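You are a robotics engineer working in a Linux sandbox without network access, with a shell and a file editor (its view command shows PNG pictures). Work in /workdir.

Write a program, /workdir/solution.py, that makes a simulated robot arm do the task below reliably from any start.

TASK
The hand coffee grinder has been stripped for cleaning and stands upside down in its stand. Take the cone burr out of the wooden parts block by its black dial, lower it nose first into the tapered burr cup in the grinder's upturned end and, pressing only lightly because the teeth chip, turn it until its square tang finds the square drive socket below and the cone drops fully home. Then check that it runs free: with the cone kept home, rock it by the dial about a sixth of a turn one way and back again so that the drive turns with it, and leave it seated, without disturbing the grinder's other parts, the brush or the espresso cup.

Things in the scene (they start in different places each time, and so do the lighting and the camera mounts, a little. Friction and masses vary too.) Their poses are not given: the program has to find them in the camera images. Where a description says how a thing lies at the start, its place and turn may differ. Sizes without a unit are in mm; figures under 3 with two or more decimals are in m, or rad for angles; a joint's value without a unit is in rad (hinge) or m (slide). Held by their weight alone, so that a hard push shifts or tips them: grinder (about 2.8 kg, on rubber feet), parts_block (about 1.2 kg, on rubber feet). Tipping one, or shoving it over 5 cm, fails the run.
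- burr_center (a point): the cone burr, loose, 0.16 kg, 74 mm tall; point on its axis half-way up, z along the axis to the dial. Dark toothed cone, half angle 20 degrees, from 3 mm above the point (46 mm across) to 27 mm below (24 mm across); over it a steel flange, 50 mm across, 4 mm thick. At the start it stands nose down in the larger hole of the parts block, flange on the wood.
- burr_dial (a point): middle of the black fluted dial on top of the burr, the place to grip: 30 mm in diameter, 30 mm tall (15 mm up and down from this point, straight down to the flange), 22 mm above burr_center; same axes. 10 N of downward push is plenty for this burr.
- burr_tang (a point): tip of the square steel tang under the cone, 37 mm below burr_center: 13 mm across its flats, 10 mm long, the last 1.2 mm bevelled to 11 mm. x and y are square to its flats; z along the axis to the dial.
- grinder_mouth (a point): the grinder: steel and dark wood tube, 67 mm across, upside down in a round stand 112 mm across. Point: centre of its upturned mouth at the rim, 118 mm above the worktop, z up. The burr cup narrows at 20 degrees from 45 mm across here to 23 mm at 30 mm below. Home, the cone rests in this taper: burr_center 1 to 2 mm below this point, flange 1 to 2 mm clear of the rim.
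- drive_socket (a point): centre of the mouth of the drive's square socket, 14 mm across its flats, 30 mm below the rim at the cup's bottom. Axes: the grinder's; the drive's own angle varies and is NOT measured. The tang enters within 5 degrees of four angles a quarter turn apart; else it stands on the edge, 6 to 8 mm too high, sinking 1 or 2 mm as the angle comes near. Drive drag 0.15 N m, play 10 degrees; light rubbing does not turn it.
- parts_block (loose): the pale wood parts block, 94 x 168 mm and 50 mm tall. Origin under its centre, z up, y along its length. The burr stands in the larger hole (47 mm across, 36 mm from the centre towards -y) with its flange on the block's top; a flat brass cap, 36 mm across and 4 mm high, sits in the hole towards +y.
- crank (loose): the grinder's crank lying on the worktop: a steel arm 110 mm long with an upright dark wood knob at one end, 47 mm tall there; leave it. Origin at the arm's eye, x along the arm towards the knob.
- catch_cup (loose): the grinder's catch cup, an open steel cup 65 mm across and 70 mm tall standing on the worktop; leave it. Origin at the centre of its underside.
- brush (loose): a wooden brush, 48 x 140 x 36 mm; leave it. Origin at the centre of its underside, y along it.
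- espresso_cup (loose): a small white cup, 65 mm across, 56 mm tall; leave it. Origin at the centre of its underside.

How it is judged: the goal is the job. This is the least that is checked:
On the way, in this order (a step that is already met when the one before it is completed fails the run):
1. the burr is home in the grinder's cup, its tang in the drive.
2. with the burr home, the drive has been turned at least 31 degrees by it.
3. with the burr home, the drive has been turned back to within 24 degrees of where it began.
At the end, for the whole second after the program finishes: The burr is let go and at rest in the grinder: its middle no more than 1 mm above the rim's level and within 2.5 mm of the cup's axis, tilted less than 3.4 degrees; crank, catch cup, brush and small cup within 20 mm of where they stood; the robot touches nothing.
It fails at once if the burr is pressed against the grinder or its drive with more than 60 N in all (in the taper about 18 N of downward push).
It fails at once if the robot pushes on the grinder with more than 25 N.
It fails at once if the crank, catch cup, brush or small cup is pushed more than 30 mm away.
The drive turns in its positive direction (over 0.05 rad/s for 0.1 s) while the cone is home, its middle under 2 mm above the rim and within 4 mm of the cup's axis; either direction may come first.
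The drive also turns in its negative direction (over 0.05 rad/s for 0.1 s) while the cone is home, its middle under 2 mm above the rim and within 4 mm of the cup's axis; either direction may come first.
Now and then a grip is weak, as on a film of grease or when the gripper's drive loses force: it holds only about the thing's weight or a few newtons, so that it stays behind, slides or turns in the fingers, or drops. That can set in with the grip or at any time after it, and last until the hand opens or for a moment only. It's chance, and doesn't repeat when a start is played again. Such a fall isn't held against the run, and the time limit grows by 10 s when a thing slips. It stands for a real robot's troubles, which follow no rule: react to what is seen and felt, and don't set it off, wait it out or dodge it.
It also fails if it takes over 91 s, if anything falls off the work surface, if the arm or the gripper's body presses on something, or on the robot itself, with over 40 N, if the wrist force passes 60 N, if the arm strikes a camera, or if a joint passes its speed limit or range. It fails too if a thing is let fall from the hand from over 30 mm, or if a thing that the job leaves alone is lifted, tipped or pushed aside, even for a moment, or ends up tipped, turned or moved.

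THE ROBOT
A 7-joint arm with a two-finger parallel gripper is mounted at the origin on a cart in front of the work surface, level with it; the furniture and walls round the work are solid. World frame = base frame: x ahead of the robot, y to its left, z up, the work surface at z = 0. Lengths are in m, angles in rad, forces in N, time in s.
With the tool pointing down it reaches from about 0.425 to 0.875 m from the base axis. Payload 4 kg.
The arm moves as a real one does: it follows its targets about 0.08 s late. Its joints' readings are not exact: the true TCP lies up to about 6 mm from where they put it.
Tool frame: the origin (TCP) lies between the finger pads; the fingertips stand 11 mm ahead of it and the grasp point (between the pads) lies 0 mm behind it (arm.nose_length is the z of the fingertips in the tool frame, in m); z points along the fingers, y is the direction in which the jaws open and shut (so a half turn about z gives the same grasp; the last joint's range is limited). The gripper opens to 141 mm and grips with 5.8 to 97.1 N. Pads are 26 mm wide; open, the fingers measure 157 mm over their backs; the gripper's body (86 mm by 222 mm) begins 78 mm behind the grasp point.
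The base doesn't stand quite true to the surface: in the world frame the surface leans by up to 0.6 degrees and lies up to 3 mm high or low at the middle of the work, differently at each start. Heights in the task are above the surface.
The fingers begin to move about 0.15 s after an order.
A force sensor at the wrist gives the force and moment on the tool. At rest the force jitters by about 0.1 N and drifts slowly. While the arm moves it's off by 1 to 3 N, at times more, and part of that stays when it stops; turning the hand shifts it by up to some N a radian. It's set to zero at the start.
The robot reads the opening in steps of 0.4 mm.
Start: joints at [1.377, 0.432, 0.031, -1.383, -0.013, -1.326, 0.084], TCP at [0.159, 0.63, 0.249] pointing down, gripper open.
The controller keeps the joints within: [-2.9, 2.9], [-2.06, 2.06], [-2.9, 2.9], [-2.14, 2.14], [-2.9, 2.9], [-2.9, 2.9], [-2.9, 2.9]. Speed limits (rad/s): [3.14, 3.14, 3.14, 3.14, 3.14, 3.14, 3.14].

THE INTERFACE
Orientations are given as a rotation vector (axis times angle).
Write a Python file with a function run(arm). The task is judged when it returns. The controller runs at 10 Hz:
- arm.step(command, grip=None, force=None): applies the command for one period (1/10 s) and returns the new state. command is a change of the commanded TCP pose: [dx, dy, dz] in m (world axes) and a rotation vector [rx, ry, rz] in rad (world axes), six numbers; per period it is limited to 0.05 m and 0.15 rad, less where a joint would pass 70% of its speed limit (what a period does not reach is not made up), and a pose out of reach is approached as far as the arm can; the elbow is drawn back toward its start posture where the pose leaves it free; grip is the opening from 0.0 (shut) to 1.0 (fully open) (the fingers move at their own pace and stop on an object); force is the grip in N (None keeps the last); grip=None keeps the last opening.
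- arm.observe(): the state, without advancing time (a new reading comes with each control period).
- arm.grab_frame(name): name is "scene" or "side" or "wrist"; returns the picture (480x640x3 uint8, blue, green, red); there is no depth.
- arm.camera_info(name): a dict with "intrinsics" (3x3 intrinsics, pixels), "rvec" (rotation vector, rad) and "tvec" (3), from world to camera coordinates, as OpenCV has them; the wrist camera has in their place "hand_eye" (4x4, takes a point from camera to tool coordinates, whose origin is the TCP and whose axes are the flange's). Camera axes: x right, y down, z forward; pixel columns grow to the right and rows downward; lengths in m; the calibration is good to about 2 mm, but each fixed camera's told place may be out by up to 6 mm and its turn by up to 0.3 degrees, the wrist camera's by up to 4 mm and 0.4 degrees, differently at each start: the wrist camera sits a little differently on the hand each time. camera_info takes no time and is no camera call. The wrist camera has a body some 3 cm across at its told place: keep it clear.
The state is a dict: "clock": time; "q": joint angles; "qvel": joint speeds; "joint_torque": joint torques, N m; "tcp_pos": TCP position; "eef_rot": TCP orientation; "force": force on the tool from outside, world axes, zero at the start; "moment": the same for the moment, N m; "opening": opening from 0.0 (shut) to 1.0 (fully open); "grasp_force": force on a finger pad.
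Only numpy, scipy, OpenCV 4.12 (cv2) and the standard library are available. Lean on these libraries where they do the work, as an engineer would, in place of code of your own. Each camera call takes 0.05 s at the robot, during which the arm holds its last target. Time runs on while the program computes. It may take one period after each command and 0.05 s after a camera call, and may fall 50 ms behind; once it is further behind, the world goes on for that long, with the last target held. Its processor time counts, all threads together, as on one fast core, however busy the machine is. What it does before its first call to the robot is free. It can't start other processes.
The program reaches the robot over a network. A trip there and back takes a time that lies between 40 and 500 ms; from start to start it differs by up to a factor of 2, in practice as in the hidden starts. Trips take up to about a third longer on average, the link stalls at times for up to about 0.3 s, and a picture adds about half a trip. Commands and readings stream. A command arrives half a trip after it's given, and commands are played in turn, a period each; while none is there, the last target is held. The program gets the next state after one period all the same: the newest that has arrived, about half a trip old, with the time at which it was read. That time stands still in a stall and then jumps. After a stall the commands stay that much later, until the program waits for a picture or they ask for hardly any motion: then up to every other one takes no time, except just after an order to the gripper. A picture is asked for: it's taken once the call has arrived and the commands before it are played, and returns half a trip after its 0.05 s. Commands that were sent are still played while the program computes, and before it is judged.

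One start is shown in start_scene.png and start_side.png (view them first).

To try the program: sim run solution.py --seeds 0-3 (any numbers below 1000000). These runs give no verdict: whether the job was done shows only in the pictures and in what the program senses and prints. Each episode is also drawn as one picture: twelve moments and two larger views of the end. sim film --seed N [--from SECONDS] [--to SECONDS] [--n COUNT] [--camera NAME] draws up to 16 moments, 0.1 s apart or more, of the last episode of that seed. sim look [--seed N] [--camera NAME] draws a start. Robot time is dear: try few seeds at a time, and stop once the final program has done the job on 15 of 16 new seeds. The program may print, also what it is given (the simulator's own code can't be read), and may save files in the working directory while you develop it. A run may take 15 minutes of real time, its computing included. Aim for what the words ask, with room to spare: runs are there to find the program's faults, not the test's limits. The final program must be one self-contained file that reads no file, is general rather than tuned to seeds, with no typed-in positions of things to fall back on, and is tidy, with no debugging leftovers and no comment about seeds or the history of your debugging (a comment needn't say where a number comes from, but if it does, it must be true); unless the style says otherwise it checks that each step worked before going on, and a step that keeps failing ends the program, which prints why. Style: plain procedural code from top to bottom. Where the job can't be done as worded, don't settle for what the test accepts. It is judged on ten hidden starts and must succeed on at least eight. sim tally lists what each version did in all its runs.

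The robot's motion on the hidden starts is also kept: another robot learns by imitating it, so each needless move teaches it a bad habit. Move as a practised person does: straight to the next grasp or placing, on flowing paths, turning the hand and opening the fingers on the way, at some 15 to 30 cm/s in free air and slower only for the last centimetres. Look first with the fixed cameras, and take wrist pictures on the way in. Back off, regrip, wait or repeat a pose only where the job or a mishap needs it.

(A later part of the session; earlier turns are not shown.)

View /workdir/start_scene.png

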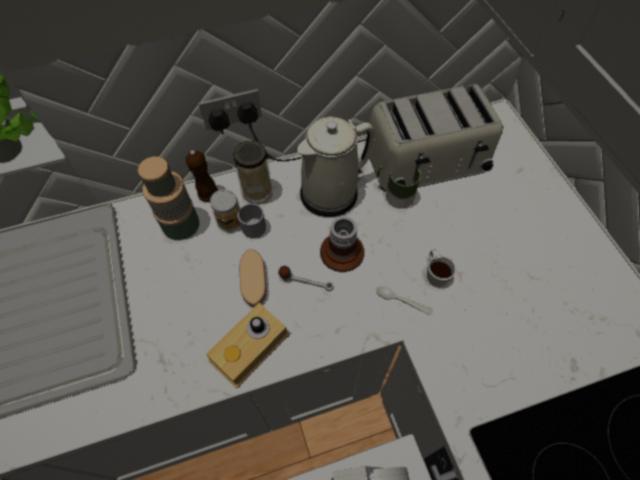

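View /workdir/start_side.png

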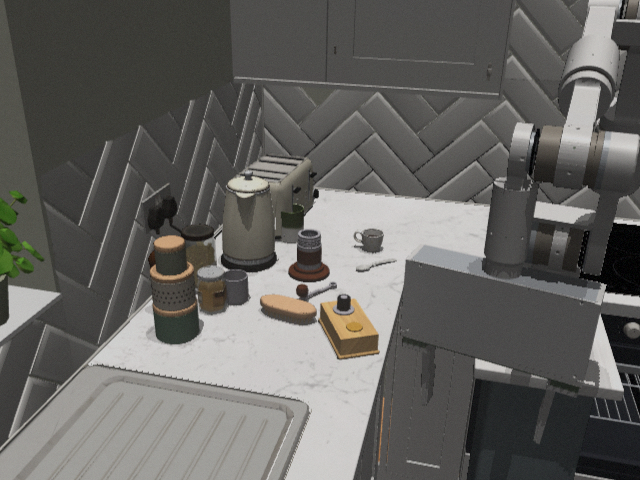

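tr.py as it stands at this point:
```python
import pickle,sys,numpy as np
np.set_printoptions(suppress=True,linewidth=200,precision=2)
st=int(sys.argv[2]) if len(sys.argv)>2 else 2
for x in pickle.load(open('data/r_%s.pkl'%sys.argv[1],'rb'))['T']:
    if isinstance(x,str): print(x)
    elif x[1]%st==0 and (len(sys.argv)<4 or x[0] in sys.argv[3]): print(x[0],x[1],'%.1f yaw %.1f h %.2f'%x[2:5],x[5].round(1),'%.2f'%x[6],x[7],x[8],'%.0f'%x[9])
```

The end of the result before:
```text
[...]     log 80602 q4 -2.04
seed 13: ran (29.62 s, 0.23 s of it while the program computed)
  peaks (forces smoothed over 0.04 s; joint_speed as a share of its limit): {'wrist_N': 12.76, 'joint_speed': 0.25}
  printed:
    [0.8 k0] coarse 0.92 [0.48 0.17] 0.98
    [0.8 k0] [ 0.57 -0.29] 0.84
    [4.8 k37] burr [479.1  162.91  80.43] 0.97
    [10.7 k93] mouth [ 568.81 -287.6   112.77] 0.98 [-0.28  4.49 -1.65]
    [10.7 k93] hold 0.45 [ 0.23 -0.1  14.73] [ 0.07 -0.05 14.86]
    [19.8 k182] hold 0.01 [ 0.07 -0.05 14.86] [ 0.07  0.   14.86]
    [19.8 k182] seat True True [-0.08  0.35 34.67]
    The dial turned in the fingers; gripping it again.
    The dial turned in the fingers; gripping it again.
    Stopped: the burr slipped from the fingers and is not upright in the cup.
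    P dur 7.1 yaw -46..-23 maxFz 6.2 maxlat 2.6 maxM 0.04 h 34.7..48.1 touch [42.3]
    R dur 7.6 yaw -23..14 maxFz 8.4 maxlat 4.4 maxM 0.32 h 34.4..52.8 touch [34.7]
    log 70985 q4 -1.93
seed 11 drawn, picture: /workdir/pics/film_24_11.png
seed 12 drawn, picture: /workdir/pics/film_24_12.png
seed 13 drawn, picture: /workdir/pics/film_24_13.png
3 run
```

```bash
cd /workdir; python tr.py 66106 1 R; python tr.py 70985 1 R;  python tr.py 80602 2 
```

View /workdir/pics/film_24_13.png

```text
[0.7 k0] coarse 0.93 [0.46 0.18] 0.87
[0.8 k0] [ 0.55 -0.26] 0.85
[4.2 k32] burr [451.16 166.52  76.  ] 0.99
[9.6 k83] mouth [ 543.68 -259.73  109.62] 1.00 [-2.49  8.75 -0.38]
[9.6 k83] hold 0.67 [ 0.03 -0.17 14.1 ] [-0.2   0.06 14.3 ]
[19.7 k182] hold -0.03 [-0.2   0.06 14.3 ] [-0.21  0.22 14.29]
[19.7 k182] seat True True [-0.03  0.67 36.83]
R 182 19.7 yaw 17.3 h 36.83 [-1.5  3.8  4.9] 0.01 [0.34 0.  ] [0. 0.] 18
R 183 19.8 yaw 17.3 h 36.83 [-1.7  3.8  4.6] 0.01 [0.47 0.  ] [ 0.01 -0.01] 18
R 184 19.9 yaw 17.1 h 36.83 [-1.8  3.4  3.6] 0.05 [0.55 0.  ] [ 0. -0.] 18
R 185 20.0 yaw 16.2 h 36.78 [-1.6  2.8  2.9] 0.09 [ 0.62 -0.91] [-0.06 -0.02] 18
R 186 20.1 yaw 14.5 h 36.80 [-1.   2.4  1.9] 0.16 [ 0.69 -2.62] [-0.06 -0.02] 18
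R 187 20.2 yaw 12.0 h 36.81 [-0.5  2.8  1. ] 0.22 [ 0.75 -5.11] [-0.05 -0.02] 18
R 188 20.2 yaw 9.1 h 36.83 [-0.8  3.2  2.2] 0.26 [ 0.82 -7.97] [-0.04 -0.03] 18
R 189 20.4 yaw 5.7 h 36.85 [-0.9  2.3  1.4] 0.23 [  0.88 -11.37] [-0.02 -0.03] 18
R 190 20.5 yaw 2.0 h 36.84 [-0.5  2.3  0.3] 0.20 [  0.94 -15.1 ] [ 0.01 -0.02] 18
R 191 20.6 yaw -1.1 h 36.85 [-0.6  2.2  0.4] 0.19 [  1.   -18.26] [ 0.02 -0.02] 18
R 192 20.7 yaw -4.9 h 36.87 [-0.6  1.9 -0. ] 0.23 [  1.06 -21.97] [ 0.03 -0.04] 18
R 193 20.8 yaw -8.3 h 36.90 [-0.3  2.2 -0.7] 0.23 [  1.12 -25.4 ] [ 0.05 -0.05] 18
R 194 20.9 yaw -11.7 h 36.89 [-0.3  1.6 -0.8] 0.19 [  1.18 -28.86] [ 0.06 -0.05] 18
R 195 21.0 yaw -15.2 h 36.90 [-0.8  2.4 -0.9] 0.20 [  1.24 -32.29] [ 0.09 -0.06] 18
R 196 21.1 yaw -18.6 h 36.91 [ 0.   1.6 -1.1] 0.19 [  1.3  -35.73] [ 0.09 -0.08] 18
R 197 21.2 yaw -22.0 h 36.93 [ 1.1  1.2 -0.8] 0.22 [  1.35 -39.16] [ 0.1  -0.09] 18
R 198 21.2 yaw -25.2 h 36.94 [ 1.1  2.3 -1.6] 0.18 [  1.41 -42.32] [ 0.13 -0.1 ] 18
R 199 21.4 yaw -28.9 h 36.95 [ 0.4  1.2 -2.3] 0.18 [  1.46 -46.05] [ 0.15 -0.11] 18
R 200 21.5 yaw -32.4 h 36.96 [ 1.1  1.1 -2.3] 0.17 [  1.52 -49.47] [ 0.17 -0.13] 18
R 201 21.6 yaw -35.5 h 36.97 [ 0.4  1.4 -2.3] 0.19 [  3.07 -52.66] [ 0.16 -0.14] 18
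R 202 21.6 yaw -38.0 h 36.98 [ 0.3  2.1 -3.1] 0.20 [  3.12 -55.1 ] [ 0.17 -0.16] 18
R 203 21.8 yaw -40.2 h 37.03 [ 0.4  1.5 -5. ] 0.17 [  3.13 -57.31] [ 0.21 -0.18] 18
R 204 21.9 yaw -41.5 h 37.11 [ 0.5  1.  -7.3] 0.17 [  3.13 -58.64] [ 0.27 -0.19] 18
R 205 22.0 yaw -42.1 h 37.13 [ 1.5  1.1 -7.7] 0.16 [  3.13 -59.25] [ 0.1  -0.12] 18
R 206 22.1 yaw -41.9 h 37.10 [ 1.8  0.9 -7.1] 0.12 [  3.13 -59.25] [ 0.16 -0.1 ] 18
R 207 22.1 yaw -40.9 h 37.90 [ 0.9  0.7 -5.2] 0.04 [  3.07 -59.25] [ 0.41 -0.22] 18
R 208 22.3 yaw -38.8 h 40.66 [ 0.9  0.9 -1. ] 0.01 [  2.79 -59.25] [ 0.45 -0.36] 18
R 209 22.4 yaw -36.1 h 41.91 [-0.6  1.1 -1.2] 0.01 [  2.4  -59.25] [ 0.88 -0.81] 18
R 210 22.5 yaw -32.9 h 42.11 [ 0.2  1.  -0.6] -0.01 [  2.01 -59.25] [ 0.81 -0.82] 18
R 211 22.6 yaw -29.8 h 42.00 [0.4 1.6 0.3] -0.01 [  1.62 -59.25] [ 0.63 -0.54] 18
R 212 22.7 yaw -26.4 h 41.80 [-0.1  1.2  0.6] -0.05 [  1.24 -59.25] [ 0.63 -0.31] 18
R 213 22.8 yaw -23.0 h 41.69 [-0.5  2.   2.4] -0.15 [  0.88 -55.86] [ 0.68 -0.29] 18
R 214 22.9 yaw -19.6 h 41.62 [-0.3  1.7  4. ] -0.15 [  0.56 -52.43] [ 0.73 -0.28] 18
R 215 23.0 yaw -16.1 h 41.55 [-0.3  3.1  6.1] -0.15 [  0.33 -48.99] [ 0.8  -0.27] 18
R 216 23.1 yaw -12.7 h 41.50 [-1.8  3.   6.8] -0.15 [  0.13 -45.55] [ 0.85 -0.24] 18
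R 217 23.2 yaw -9.2 h 41.44 [-1.2  3.4  7.9] -0.16 [ -0.02 -42.12] [ 0.88 -0.21] 18
R 218 23.3 yaw -5.8 h 41.40 [-1.5  2.4  7.9] -0.15 [ -0.16 -38.68] [ 0.88 -0.17] 18
R 219 23.4 yaw -2.4 h 41.36 [-1.3  3.9  9.2] -0.14 [ -0.25 -35.24] [ 0.87 -0.11] 18
R 220 23.5 yaw 1.1 h 41.34 [-1.1  4.5  9.5] -0.15 [ -0.33 -31.8 ] [ 0.85 -0.07] 18
R 221 23.6 yaw 4.5 h 41.32 [-1.8  4.1  9.4] -0.15 [ -0.41 -28.36] [ 0.82 -0.03] 18
R 222 23.7 yaw 7.9 h 41.29 [-2.7  4.3 10.5] -0.16 [ -0.44 -24.93] [ 0.77 -0.  ] 18
R 223 23.8 yaw 11.4 h 41.28 [-2.3  4.3 11. ] -0.15 [ -0.45 -21.49] [0.71 0.03] 18
R 224 23.9 yaw 14.8 h 41.25 [-2.9  4.4 10.9] -0.15 [ -0.47 -18.06] [0.65 0.07] 18
R 225 23.9 yaw 18.0 h 41.24 [-2.4  4.2 10.9] -0.15 [ -0.48 -14.91] [0.58 0.08] 18
R 226 24.1 yaw 21.7 h 41.24 [-2.5  4.  10.4] -0.15 [ -0.52 -11.19] [0.5 0.1] 18
R 227 24.2 yaw 24.9 h 41.24 [-2.6  3.9 10.6] -0.15 [-1.54 -7.93] [0.42 0.1 ] 18
R 228 24.3 yaw 27.6 h 41.24 [-3.2  3.5 10.5] -0.15 [-1.57 -5.23] [0.36 0.09] 18
[26.0 k243] end [ 0.51 -0.66 39.63]
[0.8 k0] coarse 0.92 [0.48 0.17] 0.98
[0.8 k0] [ 0.57 -0.29] 0.84
[4.8 k37] burr [479.1  162.91  80.43] 0.97
[10.7 k93] mouth [ 568.81 -287.6   112.77] 0.98 [-0.28  4.49 -1.65]
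[10.7 k93] hold 0.45 [ 0.23 -0.1  14.73] [ 0.07 -0.05 14.86]
[19.8 k182] hold 0.01 [ 0.07 -0.05 14.86] [ 0.07  0.   14.86]
[19.8 k182] seat True True [-0.08  0.35 34.67]
R 182 19.8 yaw -22.9 h 34.67 [-2.5  1.2  6.2] 0.03 [1.35 0.  ] [0. 0.] 18
R 183 19.9 yaw -22.9 h 34.67 [-2.4  1.   6. ] 0.04 [1.49 0.  ] [0. 0.] 18
R 184 20.0 yaw -22.8 h 34.64 [-3.   1.5  5.2] 0.00 [1.61 0.  ] [-0.02  0.01] 18
R 185 20.1 yaw -22.4 h 34.55 [-3.4  0.8  4.5] -0.02 [1.71 0.  ] [-0.07  0.03] 18
R 186 20.2 yaw -20.8 h 34.45 [-3.9  1.5  7.5] -0.18 [1.93 1.6 ] [-0.07  0.04] 18
R 187 20.3 yaw -18.5 h 34.44 [-4.   1.8  8.4] -0.26 [2.19 3.93] [-0.05  0.04] 18
R 188 20.4 yaw -15.3 h 34.44 [-2.9  0.7  7.3] -0.19 [2.4  7.04] [-0.05  0.04] 18
R 189 20.5 yaw -12.0 h 34.44 [-1.9  1.5  6.6] -0.18 [ 2.59 10.43] [-0.06  0.06] 18
R 190 20.6 yaw -8.6 h 34.46 [-2.5  1.1  5. ] -0.28 [ 2.71 13.79] [-0.08  0.06] 18
R 191 20.7 yaw -4.9 h 34.48 [-1.7  0.4  5. ] -0.32 [ 2.83 17.48] [-0.09  0.07] 18
R 192 20.8 yaw -1.8 h 34.49 [-1.9  1.4  4. ] -0.31 [ 2.91 20.63] [-0.09  0.07] 18
R 193 20.9 yaw 2.0 h 34.48 [-1.1  1.8  3.7] -0.24 [ 2.98 24.39] [-0.09  0.09] 18
R 194 21.0 yaw 5.2 h 34.49 [-0.9  0.5  2.9] -0.25 [ 3.02 27.53] [-0.09  0.09] 18
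R 195 21.1 yaw 8.6 h 34.49 [-1.   0.6  3.2] -0.27 [ 3.07 30.97] [-0.09  0.1 ] 18
R 196 21.2 yaw 12.0 h 34.52 [-0.6  1.1  2.9] -0.30 [ 3.1  34.37] [-0.1   0.09] 18
R 197 21.3 yaw 15.7 h 34.50 [0.  1.3 2.1] -0.25 [ 3.14 38.13] [-0.1  0.1] 18
R 198 21.4 yaw 19.2 h 34.50 [-1.   0.1  2.5] -0.25 [ 3.18 41.56] [-0.09  0.11] 18
R 199 21.5 yaw 21.8 h 34.51 [-0.5  0.1  1.8] -0.24 [ 3.22 44.14] [-0.08  0.11] 18
R 200 21.5 yaw 21.8 h 34.51 [-0.5  0.1  1.8] -0.24 [ 3.25 44.14] [-0.08  0.11] 18
R 201 21.5 yaw 21.8 h 34.51 [-0.5  0.1  1.8] -0.24 [ 2.29 44.14] [-0.08  0.11] 18
R 202 21.8 yaw 29.3 h 34.59 [ 0.8  0.4 -1.4] -0.23 [ 2.32 51.68] [-0.12  0.12] 18
R 203 21.9 yaw 30.3 h 34.69 [ 0.5  0.2 -5.6] -0.20 [ 2.38 52.71] [-0.11  0.17] 18
R 204 22.0 yaw 32.6 h 34.72 [ 0.9  0.3 -6.2] -0.19 [ 2.44 54.97] [-0.13  0.18] 18
R 205 22.1 yaw 34.6 h 34.70 [ 1.2 -0.2 -5.2] -0.20 [ 2.51 56.95] [-0.13  0.18] 18
R 206 22.2 yaw 36.0 h 34.70 [ 1.6 -0.3 -5.1] -0.20 [ 2.57 58.34] [-0.13  0.17] 18
R 207 22.3 yaw 36.6 h 34.76 [ 1.   0.9 -6.8] -0.19 [ 2.63 59.  ] [-0.17  0.16] 18
R 208 22.4 yaw 36.6 h 34.84 [ 3.9 -1.3 -9.9] -0.14 [ 2.68 59.  ] [-0.37  0.27] 18
R 209 22.5 yaw 35.5 h 35.61 [ 2.3 -0.2 -5.2] -0.03 [ 2.67 59.  ] [-0.61  0.29] 18
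R 210 22.6 yaw 33.6 h 37.60 [ 0.1 -0.3 -1.1] -0.00 [ 2.5 59. ] [-0.46  0.5 ] 18
R 211 22.7 yaw 31.0 h 39.07 [ 0.6  0.7 -0.8] 0.01 [ 2.21 59.  ] [-0.47  0.56] 18
R 212 22.8 yaw 27.7 h 40.59 [ 0.5  0.9 -0.6] 0.00 [ 1.8 59. ] [-0.74  0.49] 18
R 213 22.9 yaw 24.3 h 41.92 [ 0.3  0.1 -0.4] -0.00 [ 1.28 59.  ] [-0.62  0.53] 18
R 214 23.0 yaw 20.9 h 42.16 [-0.3  0.5 -0.3] 0.00 [ 0.75 59.  ] [-0.95  0.64] 18
R 215 23.1 yaw 19.5 h 42.18 [ 0.4  0.9 -0.9] -0.00 [ 0.21 59.  ] [-0.88  0.6 ] 18
R 216 23.1 yaw 19.5 h 42.18 [ 0.4  0.9 -0.9] -0.00 [-0.33 59.  ] [-0.88  0.6 ] 18
R 244 26.4 yaw 36.4 h 50.17 [-0.3  0.5 -0. ] -0.00 [ 1.05 59.  ] [0.07 1.48] 18
R 245 26.5 yaw 36.4 h 50.63 [ 0.2  0.5 -0. ] -0.00 [ 1.07 59.  ] [0.25 1.43] 18
R 246 26.6 yaw 36.3 h 51.17 [ 0.   0.5 -0.1] -0.00 [ 1.04 59.  ] [0.42 1.25] 18
R 247 26.7 yaw 35.4 h 51.95 [-0.3 -0.2 -0.1] -0.00 [ 0.95 59.  ] [-0.07  0.29] 18
R 248 26.8 yaw 33.7 h 52.80 [-0.4  0.8  0.1] -0.01 [ 0.79 59.  ] [-0.47 -0.86] 18
R 249 26.9 yaw 31.0 h 52.82 [ 0.1  0.5 -0.1] 0.01 [ 0.63 59.  ] [-0.85 -1.73] 18
R 250 27.0 yaw 28.1 h 52.74 [-0.8  0.7  0.3] -0.01 [ 0.48 59.  ] [-1.1  -2.25] 18
R 251 27.1 yaw 24.7 h 52.63 [-0.2  0.5  0.9] 0.01 [ 0.34 59.  ] [-1.08 -2.35] 18
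R 252 27.2 yaw 21.2 h 52.42 [ 0.1 -0.4  0. ] -0.00 [ 0.21 59.  ] [-1.09 -2.23] 18
R 253 27.3 yaw 17.7 h 52.25 [0.2 0.3 0.9] -0.01 [ 0.1 59. ] [-1.08 -2.22] 18
R 254 27.4 yaw 13.9 h 52.10 [ 0.3 -0.1  1. ] 0.01 [-0.01 59.  ] [-1.04 -2.21] 18
[1.1 k0] coarse 0.94 [0.54 0.17] 0.96
[1.2 k0] [ 0.44 -0.02] 0.82
[5.0 k35] burr [534.9  164.24  80.46] 1.00
[9.9 k80] mouth [427.73 -19.37 113.04] 1.00 [-2.17  6.39 -1.41]
[9.9 k80] hold 0.29 [ 0.58  0.1  15.89] [ 0.48  0.12 15.97]
P 96 11.5 yaw -45.9 h 48.82 [-0.3 -0.   0.1] 0.01 [0. 0.] [-0.05 -1.01] 18
P 98 11.7 yaw -45.8 h 47.59 [-0.   0.7  0.2] 0.02 [0. 0.] [-0.01 -0.8 ] 18
P 100 11.9 yaw -45.8 h 47.56 [-0.1  0.6  0.4] 0.02 [0. 0.] [ 0.02 -0.39] 18
P 102 12.1 yaw -45.7 h 46.65 [0.1 0.5 0.1] 0.02 [0. 0.] [-0.03 -0.14] 18
P 104 12.3 yaw -45.7 h 46.43 [0.  0.2 0.3] 0.01 [0. 0.] [ 0.05 -0.04] 18
P 106 12.5 yaw -45.7 h 45.75 [-0.3  0.7  1. ] 0.01 [0. 0.] [0.05 0.2 ] 18
P 108 12.7 yaw -45.7 h 45.52 [-0.2  0.5  2.5] 0.02 [0. 0.] [0.04 0.21] 18
P 110 12.9 yaw -45.7 h 45.22 [-0.6  0.3  5.2] 0.02 [0. 0.] [0.13 0.19] 18
P 112 13.1 yaw -44.7 h 45.01 [-0.8  0.   8.2] -0.00 [0. 0.] [0.17 0.27] 18
P 114 13.3 yaw -42.0 h 44.74 [-1.8 -0.6 12.9] -0.04 [-0.02 -0.01] [0.45 0.28] 18
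P 116 13.5 yaw -39.0 h 44.56 [-2.4 -0.3 16. ] -0.06 [-0.05 -0.01] [0.92 0.26] 18
P 118 13.7 yaw -36.0 h 44.64 [-1.9 -0.7 14.2] -0.06 [-0.08 -0.02] [1.06 0.41] 18
P 120 13.9 yaw -33.0 h 44.76 [-1.1 -0.3 13.2] -0.03 [-0.09 -0.02] [1.12 0.49] 18
P 122 14.1 yaw -30.2 h 44.88 [-0.3 -0.6 11.2] -0.03 [-0.09 -0.02] [1.19 0.57] 18
P 124 14.3 yaw -27.0 h 44.96 [-0.3 -0.8 10. ] -0.03 [-0.09 -0.02] [1.24 0.6 ] 18
P 126 14.5 yaw -24.1 h 44.98 [-0.  -0.4 10.4] -0.03 [-0.09 -0.02] [1.25 0.58] 18
P 128 14.7 yaw -21.2 h 44.97 [-0.1 -0.1  9.7] -0.03 [-0.09 -0.02] [1.24 0.55] 18
P 130 14.9 yaw -18.1 h 44.94 [-0.3 -0.7 10.3] -0.03 [-0.09 -0.02] [1.21 0.51] 18
P 132 15.1 yaw -15.1 h 44.89 [ 0.1 -1.5  9.8] -0.04 [-0.09 -0.02] [1.19 0.46] 18
P 134 15.3 yaw -12.1 h 44.85 [-0.1 -1.5  9.9] -0.03 [-0.09 -0.02] [1.18 0.42] 18
P 136 15.5 yaw -9.2 h 44.79 [ 0.4 -0.3 10.2] -0.03 [-0.09 -0.02] [1.18 0.38] 18
P 138 15.7 yaw -6.4 h 44.71 [ 0.1 -1.  10.7] 0.01 [-0.09 -0.02] [1.1  0.27] 18
P 140 15.9 yaw -3.2 h 44.62 [-0.4 -1.7  9.6] -0.00 [-0.09 -0.03] [0.96 0.05] 18
P 142 16.1 yaw -0.2 h 44.56 [-0.  -1.7  9.9] -0.02 [-0.09 -0.03] [ 0.86 -0.12] 18
P 144 16.3 yaw 2.8 h 43.18 [ 0.2 -0.1 -0.5] -0.01 [-0.09 -0.04] [0.17 0.76] 18
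P 146 16.5 yaw 5.8 h 43.70 [ 0.5  0.1 -0.7] 0.01 [-0.09 -0.04] [0.32 0.76] 18
P 148 16.6 yaw 7.6 h 43.43 [ 0.2  0.1 -0.2] 0.00 [-0.09 -0.04] [-0.23  0.31] 18
P 150 16.9 yaw 7.7 h 43.29 [0.5 0.1 0.1] -0.00 [-0.09 -0.04] [-0.31  0.16] 18
P 152 17.1 yaw 7.7 h 43.31 [ 0.4 -0.4 -0.1] -0.00 [-0.09 -0.04] [0.07 0.03] 18
P 154 17.2 yaw 7.6 h 43.11 [ 0.2 -0.1 -0.2] -0.00 [-0.09 -0.04] [ 0.03 -0.04] 18
P 156 17.5 yaw 7.6 h 43.01 [-0.  -0.3 -0.1] 0.01 [-0.09 -0.04] [ 0.04 -0.04] 18
P 158 17.7 yaw 7.7 h 42.90 [ 0.2 -0.3 -0.2] -0.00 [-0.09 -0.04] [ 0.02 -0.05] 18
P 160 17.9 yaw 7.7 h 42.62 [-0.1 -0.2 -0. ] -0.00 [-0.09 -0.04] [ 0.02 -0.06] 18
P 162 18.1 yaw 7.7 h 42.14 [0.1 0.1 0.1] 0.01 [-0.09 -0.04] [ 0.01 -0.07] 18
P 164 18.3 yaw 7.7 h 41.64 [ 0.2  0.2 -0. ] 0.01 [-0.09 -0.04] [ 0.   -0.07] 18
P 166 18.5 yaw 7.7 h 41.10 [0.1 0.1 0.2] 0.01 [-0.09 -0.04] [ 0.01 -0.06] 18
P 168 18.7 yaw 7.7 h 40.58 [ 0.4 -0.2 -0. ] -0.00 [-0.09 -0.04] [-0.   -0.06] 18
P 170 18.9 yaw 7.6 h 40.04 [ 0.4 -0.1  0.2] -0.01 [-0.09 -0.04] [-0.05 -0.03] 18
P 172 19.1 yaw 7.6 h 39.54 [ 0.5 -0.1  0.3] -0.01 [-0.09 -0.04] [-0.09  0.01] 18
P 174 19.3 yaw 7.6 h 39.01 [ 0.5 -0.   0.5] -0.00 [-0.09 -0.04] [-0.1   0.05] 18
P 176 19.5 yaw 7.7 h 38.53 [0.7 0.6 1. ] -0.01 [-0.09 -0.04] [-0.05  0.2 ] 18
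P 178 19.7 yaw 7.7 h 38.01 [0.5 0.4 0.8] -0.01 [-0.09 -0.04] [-0.03  0.39] 18
P 180 19.9 yaw 7.7 h 37.59 [0.7 0.3 1. ] -0.01 [-0.09 -0.04] [0.   0.55] 18
P 182 20.1 yaw 7.7 h 37.45 [0.3 0.5 4.1] -0.00 [-0.09 -0.04] [0.04 0.6 ] 18
P 184 20.3 yaw 7.8 h 37.38 [0.6 0.4 7.6] -0.02 [-0.09 -0.04] [0.05 0.61] 18
[20.8 k186] hold -0.01 [ 0.48  0.12 15.97] [ 0.48  0.15 15.97]
[20.8 k186] seat True True [ 0.05  0.63 37.38]
R 186 20.8 yaw 7.7 h 37.38 [0.5 0.6 7.8] -0.00 [0.46 0.  ] [0. 0.] 18
R 188 21.0 yaw 7.7 h 37.38 [0.4 0.7 7.6] 0.00 [0.96 0.  ] [-0. -0.] 18
R 190 21.2 yaw 6.9 h 37.37 [0.3 0.1 5.7] 0.15 [ 1.4  -0.89] [0.02 0.01] 18
R 192 21.4 yaw 2.6 h 37.40 [1.4 0.8 4.5] 0.14 [ 1.61 -5.15] [-0.03 -0.04] 18
R 194 21.6 yaw -3.6 h 37.46 [ 2.2 -1.6  1.6] 0.27 [  1.73 -11.32] [-0.07 -0.06] 18
R 196 21.8 yaw -11.0 h 37.48 [ 2.8 -1.   1.9] 0.24 [  1.84 -18.79] [-0.06 -0.11] 18
R 198 22.0 yaw -17.9 h 37.51 [ 2.9 -0.5  1.3] 0.27 [  1.95 -25.65] [-0.03 -0.17] 18
R 200 22.2 yaw -24.8 h 37.52 [ 2.8 -0.2  0.8] 0.24 [  2.06 -32.56] [-0.05 -0.22] 18
R 202 22.4 yaw -31.7 h 37.56 [ 2.9 -0.6 -0.3] 0.26 [  2.16 -39.43] [-0.03 -0.28] 18
R 204 22.6 yaw -38.0 h 37.57 [ 3.3 -0.7 -0.6] 0.23 [  2.26 -45.77] [-0.05 -0.33] 18
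R 206 22.8 yaw -45.1 h 37.60 [ 3.  -0.3 -1.4] 0.24 [  3.5  -52.86] [-0.05 -0.38] 18
R 208 23.0 yaw -49.6 h 37.73 [ 4.5 -0.4 -6.9] 0.21 [  3.5  -57.35] [-0.15 -0.39] 18
R 210 23.2 yaw -51.4 h 38.14 [  4.7   0.5 -14.2] 0.14 [  3.42 -59.15] [-0.93 -0.68] 18
R 212 23.4 yaw -50.0 h 38.62 [ 3.1  0.4 -6.1] 0.03 [  3.31 -59.15] [-0.89 -0.45] 18
R 214 23.6 yaw -45.0 h 38.90 [ 1.   0.8 -1.1] 0.02 [  3.11 -59.15] [-0.7  -0.39] 18
R 216 23.8 yaw -38.3 h 39.55 [-0.5  0.2 -0.6] 0.01 [  2.84 -59.15] [-0.03 -0.86] 18
R 218 24.0 yaw -32.0 h 39.65 [-0.5  0.6 -0.7] -0.15 [  2.52 -52.8 ] [-0.05 -0.82] 18
R 220 24.2 yaw -25.1 h 39.59 [-0.1  0.9  1.2] -0.14 [  2.22 -45.92] [-0.08 -0.78] 18
R 222 24.4 yaw -18.5 h 39.54 [-0.1  1.   2.4] -0.15 [  1.92 -39.33] [-0.1  -0.76] 18
R 224 24.6 yaw -11.3 h 39.49 [0.1 0.7 4.7] -0.15 [  1.71 -32.16] [-0.09 -0.74] 18
R 226 24.8 yaw -4.5 h 39.43 [-0.3  1.3  5.4] -0.15 [  1.62 -25.26] [-0.13 -0.71] 18
R 228 25.0 yaw 2.1 h 39.40 [0.2 0.8 5.5] -0.16 [  1.53 -18.67] [-0.17 -0.68] 18
R 230 25.2 yaw 9.3 h 39.39 [-0.2  0.8  5.6] -0.15 [  0.48 -11.5 ] [-0.21 -0.67] 18
[27.4 k248] end [ 0.   -0.   37.94]
```

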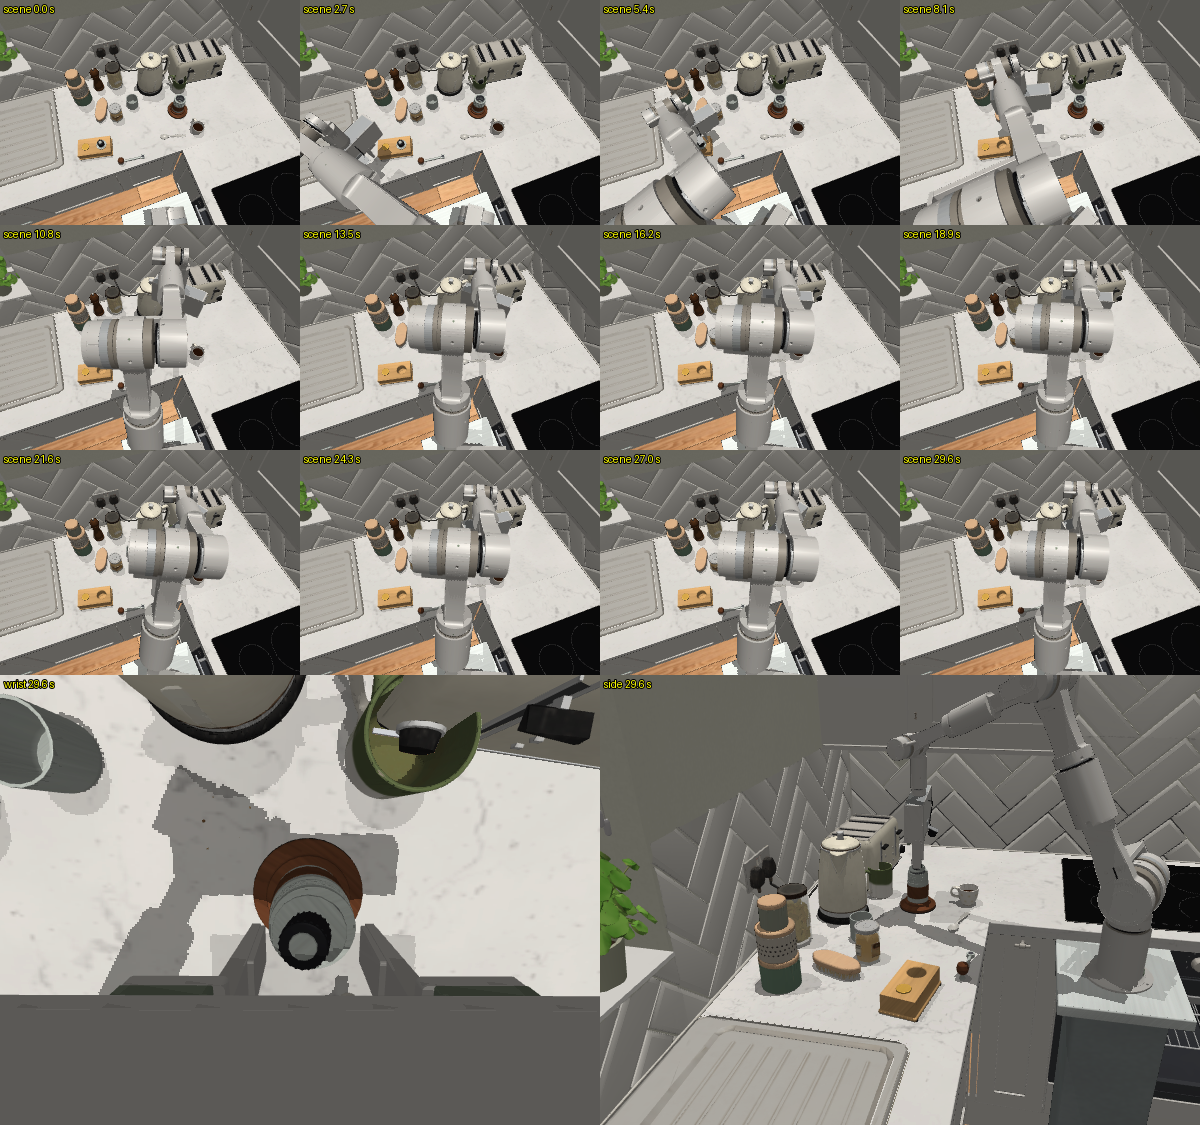

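```bash
cd /workdir; cat > ident.py <<'E'
import pickle,glob,numpy as np
from scipy.spatial.transform import Rotation as Rot
from scipy.optimize import least_squares
np.set_printoptions(suppress=True,linewidth=220,precision=2)
R={f[7:-4]:pickle.load(open(f,'rb')) for f in glob.glob('data/r_*.pkl')}
def fk(q,g,jac=False):
    ax=np.array([[0,0,1],[0,g[0],0],[0,0,1],[0,g[1],0],[0,0,1],[0,g[2],0],[0,0,1.]]);off=g[3:].reshape(8,3)
    Rm=np.eye(3);p=np.zeros(3);A=[];P=[]
    for i in range(7):
        p=p+Rm@off[i];A.append(Rm@ax[i]);P.append(p);Rm=Rm@Rot.from_rotvec(ax[i]*q[i]).as_matrix()
    p=p+Rm@off[7]
    if jac: return p,Rm,np.array([np.r_[np.cross(a,p-o),a] for a,o in zip(A,P)]).T
    return p,Rm
if __name__=='__main__':
    S=[s for d in R.values() for s in d['L'][::12]]
    import itertools
    for sg in itertools.product((1,-1),repeat=3):
        g=np.r_[sg,np.zeros(24)];E=Rot.from_matrix([fk(s['q'],g)[1].T@Rot.from_rotvec(s['eef_rot']).as_matrix() for s in S]);sp=(E*E[0].inv()).magnitude().max()
        if sp<.01:break
    print(sg,sp,E[0].as_rotvec())
    o=least_squares(lambda x:np.r_[np.ravel([fk(s['q'],np.r_[sg,x])[0]-s['tcp_pos'] for s in S]),x*1e-4],np.zeros(24));print(o.x.reshape(8,3)*1e3,abs(o.fun).max())
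    pickle.dump(np.r_[sg,o.x],open('data/fk.pk','wb'))
E
python ident.py
cat > id2.py <<'E'
from ident import *
import sys
g=pickle.load(open('data/fk.pk','rb'))
q0=np.array([1.377,.432,.031,-1.383,-.013,-1.326,.084])+np.array([0,.0029,0,-.0028,0,0,0])*0
def cmdq(d,al):
    p0,R0=fk(q0,g);q=q0.copy();Q=[]
    Rd=Rot.from_matrix(R0);tilt=Rot.align_vectors([[0,0,-1]],[R0[:,2]])[0];Rd=tilt*Rd
    for s in d['L']:
        pt=np.array([.1588,.6303,.2495])+s['cmd'];Rt=Rot.from_rotvec([0,0,s['cyaw']])*Rd
        for it in range(3):
            p,Rm,J=fk(q,g,True);Ji=np.linalg.pinv(J);e=np.r_[pt-p,(Rt*Rot.from_matrix(Rm).inv()).as_rotvec()]
            q=q+Ji@e+(al*(np.eye(7)-Ji@J)@(q0-q) if it==0 else 0)
        Q.append(q)
    return np.array(Q)
if __name__=='__main__':
  d=R['66106']
  for al in(.02,.03,.04,.05):
    Q=cmdq(d,al);print(al,[((Q[k-3]-d['L'][k]['q'])[2]*1e3).round(1) for k in(20,31,60,82,110,170,200,225)])
E
python id2.py
```

```text
(1, -1, -1) 1.6471201710756071e-15 [-0.    0.    3.14]
[[ -0.    -0.   121.39]
 [  0.    36.26 121.39]
 [ -0.    36.27 256.58]
 [  0.   -33.87 256.58]
 [  0.   -33.87 221.96]
 [  0.   -26.32 221.96]
 [  0.   -26.32 175.37]
 [  0.    -0.   175.37]] 2.565849979668113e-05
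0.02 [np.float64(-26.7), np.float64(-107.3), np.float64(-138.9), np.float64(-345.6), np.float64(-462.7), np.float64(-370.2), np.float64(-389.3), np.float64(-418.9)]
0.03 [np.float64(-27.2), np.float64(-106.8), np.float64(-134.9), np.float64(-333.3), np.float64(-449.4), np.float64(-374.4), np.float64(-388.9), np.float64(-416.9)]
0.04 [np.float64(-27.7), np.float64(-106.3), np.float64(-132.0), np.float64(-323.7), np.float64(-441.9), np.float64(-378.1), np.float64(-387.3), np.float64(-415.9)]
0.05 [np.float64(-28.1), np.float64(-105.7), np.float64(-129.8), np.float64(-316.1), np.float64(-437.8), np.float64(-380.5), np.float64(-385.0), np.float64(-415.9)]
```

```bash
cd /workdir; cat > id3.py <<'E'
from ident import *
import sys
g=pickle.load(open('data/fk.pk','rb'))
d=R[sys.argv[1]];L=d['L'];lag=float(sys.argv[5]) if len(sys.argv)>5 else 2.5
C=np.array([s['cmd'] for s in L])+[.1588,.6303,.2495]
for k in range(int(sys.argv[2]),min(len(L),int(sys.argv[3])),int(sys.argv[4])):
    s=L[k];p,Rm,J=fk(s['q'],g,True);c=np.array([np.interp(k-lag,np.arange(len(L)),x) for x in C.T]);z=Rot.from_rotvec(s['eef_rot']).as_matrix()[:,2]
    e=np.linalg.solve(J[:5][:,[0,1,3,4,5]],np.r_[c-s['tcp_pos'],np.cross(z,[0,0,-1])[:2]])*1e3
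    t=s['joint_torque'];print(k,'cz-z %5.2f'%((c-s['tcp_pos'])[2]*1e3),'e246',e[[1,2,4]].round(1),'v',(s['qvel'][[1,2,3,5]]*1e3).round(0),'tau',t[[1,3,5]].round(1),'I',(t[[1,3,5]]-e[[1,2,4]]*[3.2,1.3,.35]).round(1),s['force'].round(1),'%.2f'%s['moment'][2],'Jz',J[2,[1,2,3,5]].round(2))
E
python id3.py 70985 140 220 2; echo; python id3.py 87332 160 246 3
```

```text
140 cz-z -0.40 e246 [0.7 0.1 0.2] v [-0.  0. -1.  2.] tau [-38.   11.4   1.2] I [-40.2  11.3   1.1] [ 2.1  2.1 -0.2] -0.09 Jz [-0.64 -0.05  0.39  0.  ]
142 cz-z -0.46 e246 [0.8 0.1 0.1] v [-0. -0.  0.  1.] tau [-35.5  11.5   1.2] I [-38.1  11.3   1.2] [ 2.4  1.8 -0.5] -0.08 Jz [-0.64 -0.05  0.39  0.  ]
144 cz-z -0.60 e246 [1.  0.1 0. ] v [ 1. -8.  0.  2.] tau [-32.   11.7   1.2] I [-35.3  11.5   1.2] [ 2.5  2.8 -0.8] -0.08 Jz [-0.64 -0.05  0.39  0.  ]
146 cz-z -0.75 e246 [ 1.3  0.3 -0. ] v [ 1. -5.  0.  0.] tau [-28.5  12.1   1.2] I [-32.8  11.6   1.2] [ 2.4  2.5 -1.4] -0.08 Jz [-0.64 -0.05  0.39  0.  ]
148 cz-z -0.79 e246 [ 1.5  0.5 -0.1] v [ 6. -6.  2.  2.] tau [-26.   12.6   1.2] I [-30.7  12.    1.2] [ 2.2  2.7 -1.2] -0.08 Jz [-0.64 -0.05  0.39  0.  ]
150 cz-z -0.24 e246 [ 0.7  0.6 -0.1] v [ 5. -3.  1.  2.] tau [-25.7  13.3   1.1] I [-27.9  12.5   1.1] [2.9 2.4 0. ] -0.08 Jz [-0.64 -0.05  0.39  0.  ]
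152 cz-z  0.12 e246 [ 0.1  0.5 -0.4] v [3. 0. 0. 3.] tau [-25.5  13.2   1.1] I [-25.9  12.5   1.2] [3.1 2.6 0.2] -0.09 Jz [-0.64 -0.05  0.39  0.  ]
154 cz-z -0.02 e246 [ 0.  0. -0.] v [2. 0. 1. 5.] tau [-25.6  12.5   1.2] I [-25.8  12.5   1.2] [2.7 2.8 0. ] -0.09 Jz [-0.64 -0.05  0.39  0.  ]
156 cz-z -0.17 e246 [-0.  -0.4  0.2] v [ 3. -0.  1.  1.] tau [-25.7  11.6   1.4] I [-25.7  12.2   1.3] [ 2.3  2.8 -0.1] -0.09 Jz [-0.64 -0.05  0.39  0.  ]
158 cz-z -0.06 e246 [-0.1 -0.3  0. ] v [ 2. -0. -3.  5.] tau [-25.7  11.5   1.4] I [-25.3  11.9   1.4] [ 2.   3.  -0.1] -0.09 Jz [-0.64 -0.05  0.39  0.  ]
160 cz-z  0.04 e246 [-0.1 -0.1 -0.2] v [ 4. -4. -4.  6.] tau [-25.5  11.4   1.4] I [-25.   11.6   1.5] [2.2 3.1 0.4] -0.09 Jz [-0.64 -0.05  0.39  0.  ]
162 cz-z  0.02 e246 [-0.  -0.  -0.2] v [ 3. -5. -2.  4.] tau [-25.5  11.4   1.4] I [-25.3  11.4   1.4] [2.  3.  0.7] -0.08 Jz [-0.64 -0.05  0.39  0.  ]
164 cz-z  0.07 e246 [-0.1  0.1 -0.3] v [ 3. -3. -1.  4.] tau [-25.5  11.3   1.3] I [-25.3  11.2   1.5] [2.1 2.9 0.9] -0.08 Jz [-0.64 -0.05  0.39  0.  ]
166 cz-z  0.05 e246 [-0.   0.1 -0.3] v [ 3. -3. -2.  4.] tau [-25.3  11.2   1.3] I [-25.2  11.1   1.4] [1.9 2.9 1.3] -0.08 Jz [-0.64 -0.05  0.39  0.  ]
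168 cz-z  0.02 e246 [ 0.   0.1 -0.2] v [ 1. -3. -2.  3.] tau [-25.2  11.1   1.3] I [-25.2  11.    1.4] [2.  2.9 1.1] -0.07 Jz [-0.64 -0.05  0.39  0.  ]
170 cz-z  0.06 e246 [-0.   0.1 -0.3] v [ 1. -3. -1.  2.] tau [-25.2  11.1   1.3] I [-25.1  10.9   1.4] [2.1 2.8 1.1] -0.07 Jz [-0.64 -0.06  0.39  0.  ]
172 cz-z  0.06 e246 [-0.   0.1 -0.3] v [ 2. -2. -2.  4.] tau [-25.1  11.    1.3] I [-25.   10.9   1.4] [2.3 2.7 1.1] -0.06 Jz [-0.64 -0.06  0.39  0.  ]
174 cz-z -0.02 e246 [ 0.   0.  -0.1] v [ 1. -2. -2.  3.] tau [-24.9  10.9   1.3] I [-25.   10.9   1.4] [2.1 2.8 1.6] -0.07 Jz [-0.64 -0.06  0.39  0.  ]
176 cz-z -0.09 e246 [0.1 0.  0.2] v [-0. -3. -1.  2.] tau [-24.5  10.8   1.5] I [-24.9  10.8   1.4] [1.6 2.8 2.6] -0.06 Jz [-0.64 -0.06  0.39 -0.  ]
178 cz-z -0.16 e246 [0.2 0.  0.3] v [ 0. -3. -0.  1.] tau [-24.   10.7   1.7] I [-24.7  10.7   1.5] [1.3 2.9 3.6] -0.07 Jz [-0.64 -0.06  0.39 -0.  ]
180 cz-z -0.21 e246 [ 0.3 -0.   0.4] v [-1. -1. -1.  1.] tau [-23.6  10.6   1.8] I [-24.5  10.6   1.6] [1.  3.3 4.4] -0.06 Jz [-0.64 -0.06  0.39 -0.  ]
182 cz-z -0.19 e246 [ 0.3 -0.1  0.3] v [-0. -0.  0.  1.] tau [-25.9  11.7   1. ] I [-26.7  11.8   0.9] [1.2 3.1 4.3] -0.06 Jz [-0.64 -0.06  0.39  0.  ]
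184 cz-z  1.06 e246 [-1.1  0.8 -1.5] v [ 1. 37. -2. -9.] tau [-35.   11.8   0.1] I [-31.4  10.8   0.7] [0.2 2.9 2.8] -0.11 Jz [-0.64 -0.06  0.39 -0.  ]
186 cz-z  1.79 e246 [-3.1 -0.7 -0.1] v [-16.  98. -16.  -2.] tau [-40.9  10.3   0.6] I [-30.8  11.1   0.6] [-0.6  3.9  6.7] -0.35 Jz [-0.64 -0.05  0.39 -0.  ]
188 cz-z  2.05 e246 [-3.6 -0.7 -0.2] v [-18. 114. -23.   1.] tau [-41.9  10.4   0.5] I [-30.4  11.4   0.6] [1.2 3.6 4.9] -0.26 Jz [-0.64 -0.05  0.39 -0.  ]
190 cz-z  2.49 e246 [-4.2 -0.6 -0.8] v [-17. 105. -21.  -0.] tau [-43.   10.6   0.3] I [-29.6  11.4   0.6] [1.2 2.6 3.3] -0.39 Jz [-0.64 -0.04  0.39 -0.  ]
192 cz-z  2.85 e246 [-4.6 -0.4 -1.3] v [-14.  96. -20.  -1.] tau [-43.8  10.8   0.2] I [-29.   11.3   0.6] [1.5 3.9 2. ] -0.31 Jz [-0.64 -0.04  0.39 -0.  ]
194 cz-z  3.06 e246 [-4.9 -0.4 -1.6] v [-13.  89. -16.  -0.] tau [-44.1  10.8   0.1] I [-28.5  11.3   0.7] [1.3 2.7 1.5] -0.32 Jz [-0.64 -0.03  0.39 -0.  ]
196 cz-z  3.17 e246 [-5.  -0.3 -1.8] v [-11.  83. -17.  -1.] tau [-44.3  10.8   0.1] I [-28.2  11.3   0.7] [2.  3.2 0.4] -0.29 Jz [-0.64 -0.03  0.39 -0.  ]
198 cz-z  3.25 e246 [-5.1 -0.3 -1.9] v [-10.  77. -17.  -1.] tau [-44.4  10.9   0. ] I [-28.   11.2   0.7] [1.2 1.9 0.1] -0.28 Jz [-0.64 -0.03  0.39 -0.  ]
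200 cz-z  3.33 e246 [-5.2 -0.2 -2.1] v [-10.  77. -17.  -1.] tau [-44.4  10.9   0. ] I [-27.8  11.1   0.8] [1.2 1.9 0.1] -0.28 Jz [-0.64 -0.03  0.39 -0.  ]
202 cz-z  3.22 e246 [-4.1  1.3 -3.9] v [-12.  35. -16.  11.] tau [-49.6  13.   -0.7] I [-36.4  11.2   0.7] [ 1.9  1.8 -7.3] -0.23 Jz [-0.64 -0.02  0.39 -0.  ]
204 cz-z  2.28 e246 [-2.9  1.  -2.9] v [-0.  2. -2.  4.] tau [-48.9  12.8  -0.4] I [-39.7  11.5   0.6] [ 2.4  1.3 -6.9] -0.22 Jz [-0.64 -0.02  0.39 -0.  ]
206 cz-z  2.33 e246 [-2.6  1.7 -3.8] v [  1. -48.  -1.  10.] tau [-51.   15.7  -0.7] I [-42.8  13.4   0.7] [ 2.2  2.4 -8.5] -0.21 Jz [-0.64 -0.02  0.39 -0.  ]
208 cz-z  1.60 e246 [-0.5  3.4 -4.2] v [ -14. -116.   34.  -42.] tau [-47.1  18.9  -1.7] I [-45.6  14.5  -0.2] [ 3.4  1.2 -6.9] -0.06 Jz [-0.64 -0.03  0.39  0.  ]
210 cz-z -1.75 e246 [3.4 1.3 0.5] v [  -2. -162.   30.  -12.] tau [-34.9  18.5  -0.6] I [-45.8  16.8  -0.8] [ 2.   2.2 -2.5] -0.02 Jz [-0.64 -0.03  0.39  0.  ]
212 cz-z -4.67 e246 [7.7 0.8 2.9] v [  14. -157.   34.  -12.] tau [-25.4  18.   -0.6] I [-50.1  16.9  -1.6] [ 1.9  1.9 -2.1] -0.04 Jz [-0.64 -0.04  0.4   0.  ]
214 cz-z -5.51 e246 [8.7 0.3 4.9] v [  23. -151.   30.    6.] tau [-25.9  18.1  -0.6] I [-53.7  17.7  -2.3] [ 2.3  2.8 -2.6] -0.04 Jz [-0.64 -0.04  0.39  0.  ]
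216 cz-z -6.20 e246 [ 9.3 -0.6  4.9] v [  25. -138.   29.   -0.] tau [-24.9  17.2  -0.1] I [-54.5  17.9  -1.8] [ 2.4  1.8 -0.1] -0.02 Jz [-0.64 -0.05  0.4   0.  ]
218 cz-z -7.18 e246 [10.  -1.9  7.1] v [  25. -128.   27.   -5.] tau [-23.2  15.8   0.4] I [-55.1  18.3  -2.1] [2.2 2.1 4.1] -0.01 Jz [-0.63 -0.06  0.39  0.  ]

160 cz-z  0.04 e246 [-0.  0.  0.] v [-1. 20. -9.  7.] tau [-45.   11.1   0.7] I [-44.9  11.1   0.7] [-6.2  3.4 -0.8] -0.07 Jz [-0.62 -0.07  0.39 -0.  ]
163 cz-z -0.05 e246 [ 0.1 -0.   0.1] v [-0. 17. -6.  7.] tau [-44.8  11.    0.8] I [-45.1  11.    0.8] [-6.1  3.  -0.2] -0.08 Jz [-0.62 -0.07  0.39  0.  ]
166 cz-z -0.05 e246 [ 0.1 -0.   0.1] v [-0. 18. -6.  6.] tau [-44.6  10.9   0.8] I [-44.8  10.9   0.8] [-6.6  3.1  0.1] -0.08 Jz [-0.62 -0.07  0.39  0.  ]
169 cz-z -0.09 e246 [ 0.1 -0.   0.1] v [ 0. 15. -5.  4.] tau [-44.2  10.8   0.9] I [-44.5  10.9   0.9] [-6.1  3.1  0.6] -0.09 Jz [-0.62 -0.06  0.39  0.  ]
172 cz-z -0.08 e246 [ 0.1 -0.   0. ] v [-1. 12. -4.  4.] tau [-43.8  10.7   0.9] I [-44.1  10.7   0.9] [-6.6  2.5  0.9] -0.09 Jz [-0.62 -0.06  0.39  0.  ]
175 cz-z -0.05 e246 [ 0.1 -0.   0. ] v [-0. 11. -6.  4.] tau [-43.7  10.6   0.9] I [-43.9  10.6   0.9] [-6.3  2.3  1.3] -0.09 Jz [-0.62 -0.06  0.39  0.  ]
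178 cz-z -0.09 e246 [ 0.1 -0.1  0.1] v [-1. 10. -3.  3.] tau [-43.3  10.4   1. ] I [-43.6  10.5   1. ] [-6.7  2.6  1.9] -0.10 Jz [-0.63 -0.06  0.39  0.  ]
181 cz-z -0.20 e246 [ 0.2 -0.1  0.3] v [-1.  9. -2.  2.] tau [-42.5  10.2   1.2] I [-43.2  10.4   1.1] [-7.2  2.8  3. ] -0.10 Jz [-0.63 -0.06  0.39  0.  ]
184 cz-z -0.21 e246 [ 0.2 -0.1  0.3] v [-2.  8. -3.  2.] tau [-41.9  10.1   1.3] I [-42.6  10.2   1.2] [-7.3  2.9  3.8] -0.11 Jz [-0.63 -0.06  0.39  0.  ]
187 cz-z -0.16 e246 [ 0.2 -0.1  0.2] v [-1.  8. -2.  1.] tau [-41.4   9.9   1.4] I [-42.   10.    1.3] [-7.5  2.7  4.4] -0.10 Jz [-0.63 -0.06  0.39  0.  ]
190 cz-z  0.15 e246 [-0.1  0.2 -0.5] v [-2. 10. -1. -1.] tau [-43.5  11.    0.4] I [-43.2  10.7   0.6] [-7.3  2.3  1.8] -0.10 Jz [-0.63 -0.06  0.39  0.  ]
193 cz-z  0.57 e246 [-0.5  0.6 -1. ] v [-15.  84. -15.   2.] tau [-45.   11.6   0. ] I [-43.3  10.9   0.4] [-7.6  3.3 -0.3] -0.23 Jz [-0.63 -0.06  0.39 -0.  ]
196 cz-z  0.60 e246 [-0.8  0.2 -0.5] v [-19. 117. -22.  -0.] tau [-45.3  11.3   0.3] I [-42.9  11.    0.5] [-5.8  1.9 -1. ] -0.22 Jz [-0.63 -0.05  0.39 -0.  ]
199 cz-z  0.51 e246 [-0.8 -0.  -0.2] v [-17. 106. -23.   2.] tau [-45.1  11.1   0.7] I [-42.7  11.1   0.7] [-5.   2.1 -2.2] -0.20 Jz [-0.63 -0.04  0.39 -0.  ]
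202 cz-z  0.35 e246 [-0.6 -0.2 -0.1] v [-13.  94. -18.   1.] tau [-44.6  11.    0.7] I [-42.7  11.2   0.7] [-4.5  0.9 -0.6] -0.18 Jz [-0.63 -0.04  0.39 -0.  ]
205 cz-z  0.26 e246 [-0.5 -0.3  0. ] v [-12.  83. -17.   0.] tau [-44.4  10.9   0.7] I [-42.8  11.2   0.7] [-4.   0.4 -0.9] -0.17 Jz [-0.63 -0.03  0.39 -0.  ]
208 cz-z  0.26 e246 [-0.5 -0.2  0. ] v [-5. 42. -7. -2.] tau [-44.3  10.9   0.7] I [-42.7  11.2   0.7] [-4.2  0.8 -1.2] -0.15 Jz [-0.63 -0.03  0.39 -0.  ]
211 cz-z  0.25 e246 [-0.4 -0.2  0. ] v [  0. -16.  -1.   1.] tau [-43.2  11.8   0.7] I [-41.7  12.1   0.6] [-3.9 -0.  -0.8] -0.15 Jz [-0.63 -0.02  0.39 -0.  ]
214 cz-z  0.20 e246 [ 1.8  3.5 -4.4] v [ -0. -93.  -0.  24.] tau [-32.5  18.8  -0.1] I [-38.3  14.3   1.5] [-3.8  0.1 -2.9] -0.06 Jz [-0.63 -0.03  0.39  0.  ]
217 cz-z -1.69 e246 [ 3.9  2.1 -0.5] v [  24. -148.   32.   -8.] tau [-25.5  18.2  -0.6] I [-38.1  15.5  -0.4] [-3.5  0.2 -2.1] -0.01 Jz [-0.63 -0.04  0.39  0.  ]
220 cz-z -1.76 e246 [ 3.9  1.9 -1.1] v [  23. -145.   30.   -2.] tau [-25.7  18.2  -0.7] I [-38.3  15.6  -0.3] [-4.3 -0.1 -1.7] 0.13 Jz [-0.63 -0.05  0.39  0.  ]
223 cz-z -1.77 e246 [ 3.9  1.9 -1. ] v [  24. -130.   26.   -4.] tau [-25.8  18.1  -0.7] I [-38.4  15.6  -0.3] [-4.7  0.4 -2.5] 0.13 Jz [-0.63 -0.06  0.39  0.  ]
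226 cz-z -1.77 e246 [ 3.9  1.9 -0.9] v [  21. -118.   24.   -3.] tau [-25.9  18.1  -0.6] I [-38.4  15.7  -0.3] [-5.1  0.9 -1.4] 0.11 Jz [-0.62 -0.06  0.39  0.  ]
229 cz-z -1.78 e246 [ 3.9  1.9 -0.8] v [  19. -105.   22.   -4.] tau [-25.9  18.1  -0.6] I [-38.5  15.7  -0.3] [-5.   1.9 -1.1] 0.11 Jz [-0.62 -0.07  0.39  0.  ]
232 cz-z -1.79 e246 [ 3.9  1.8 -0.6] v [ 19. -94.  18.  -6.] tau [-26.   18.1  -0.6] I [-38.5  15.7  -0.4] [-5.9  2.1 -1.8] 0.09 Jz [-0.62 -0.08  0.39  0.  ]
235 cz-z -1.80 e246 [ 3.9  1.8 -0.4] v [  9. -39.   8.  -1.] tau [-26.1  18.   -0.6] I [-38.6  15.7  -0.5] [-5.3  2.5 -1.7] 0.08 Jz [-0.62 -0.08  0.39  0.  ]
238 cz-z -1.63 e246 [2.6 0.  1.4] v [2. 1. 2. 1.] tau [-23.6  16.4  -0.2] I [-31.8  16.4  -0.7] [-5.8  3.3  3.4] 0.08 Jz [-0.62 -0.08  0.39  0.  ]
241 cz-z -0.76 e246 [ 0.1 -1.9  1.4] v [-15.  43.   7. -29.] tau [-28.1  12.8   0.4] I [-28.5  15.3  -0.1] [-5.5  4.1  0.2] -0.08 Jz [-0.62 -0.08  0.39  0.  ]
244 cz-z  1.07 e246 [-2.7 -1.7  0.9] v [ -1.  37. -15.   2.] tau [-41.3  10.7   0.7] I [-32.5  12.9   0.3] [-5.9  3.6  0.3] -0.08 Jz [-0.62 -0.08  0.39 -0.  ]
```

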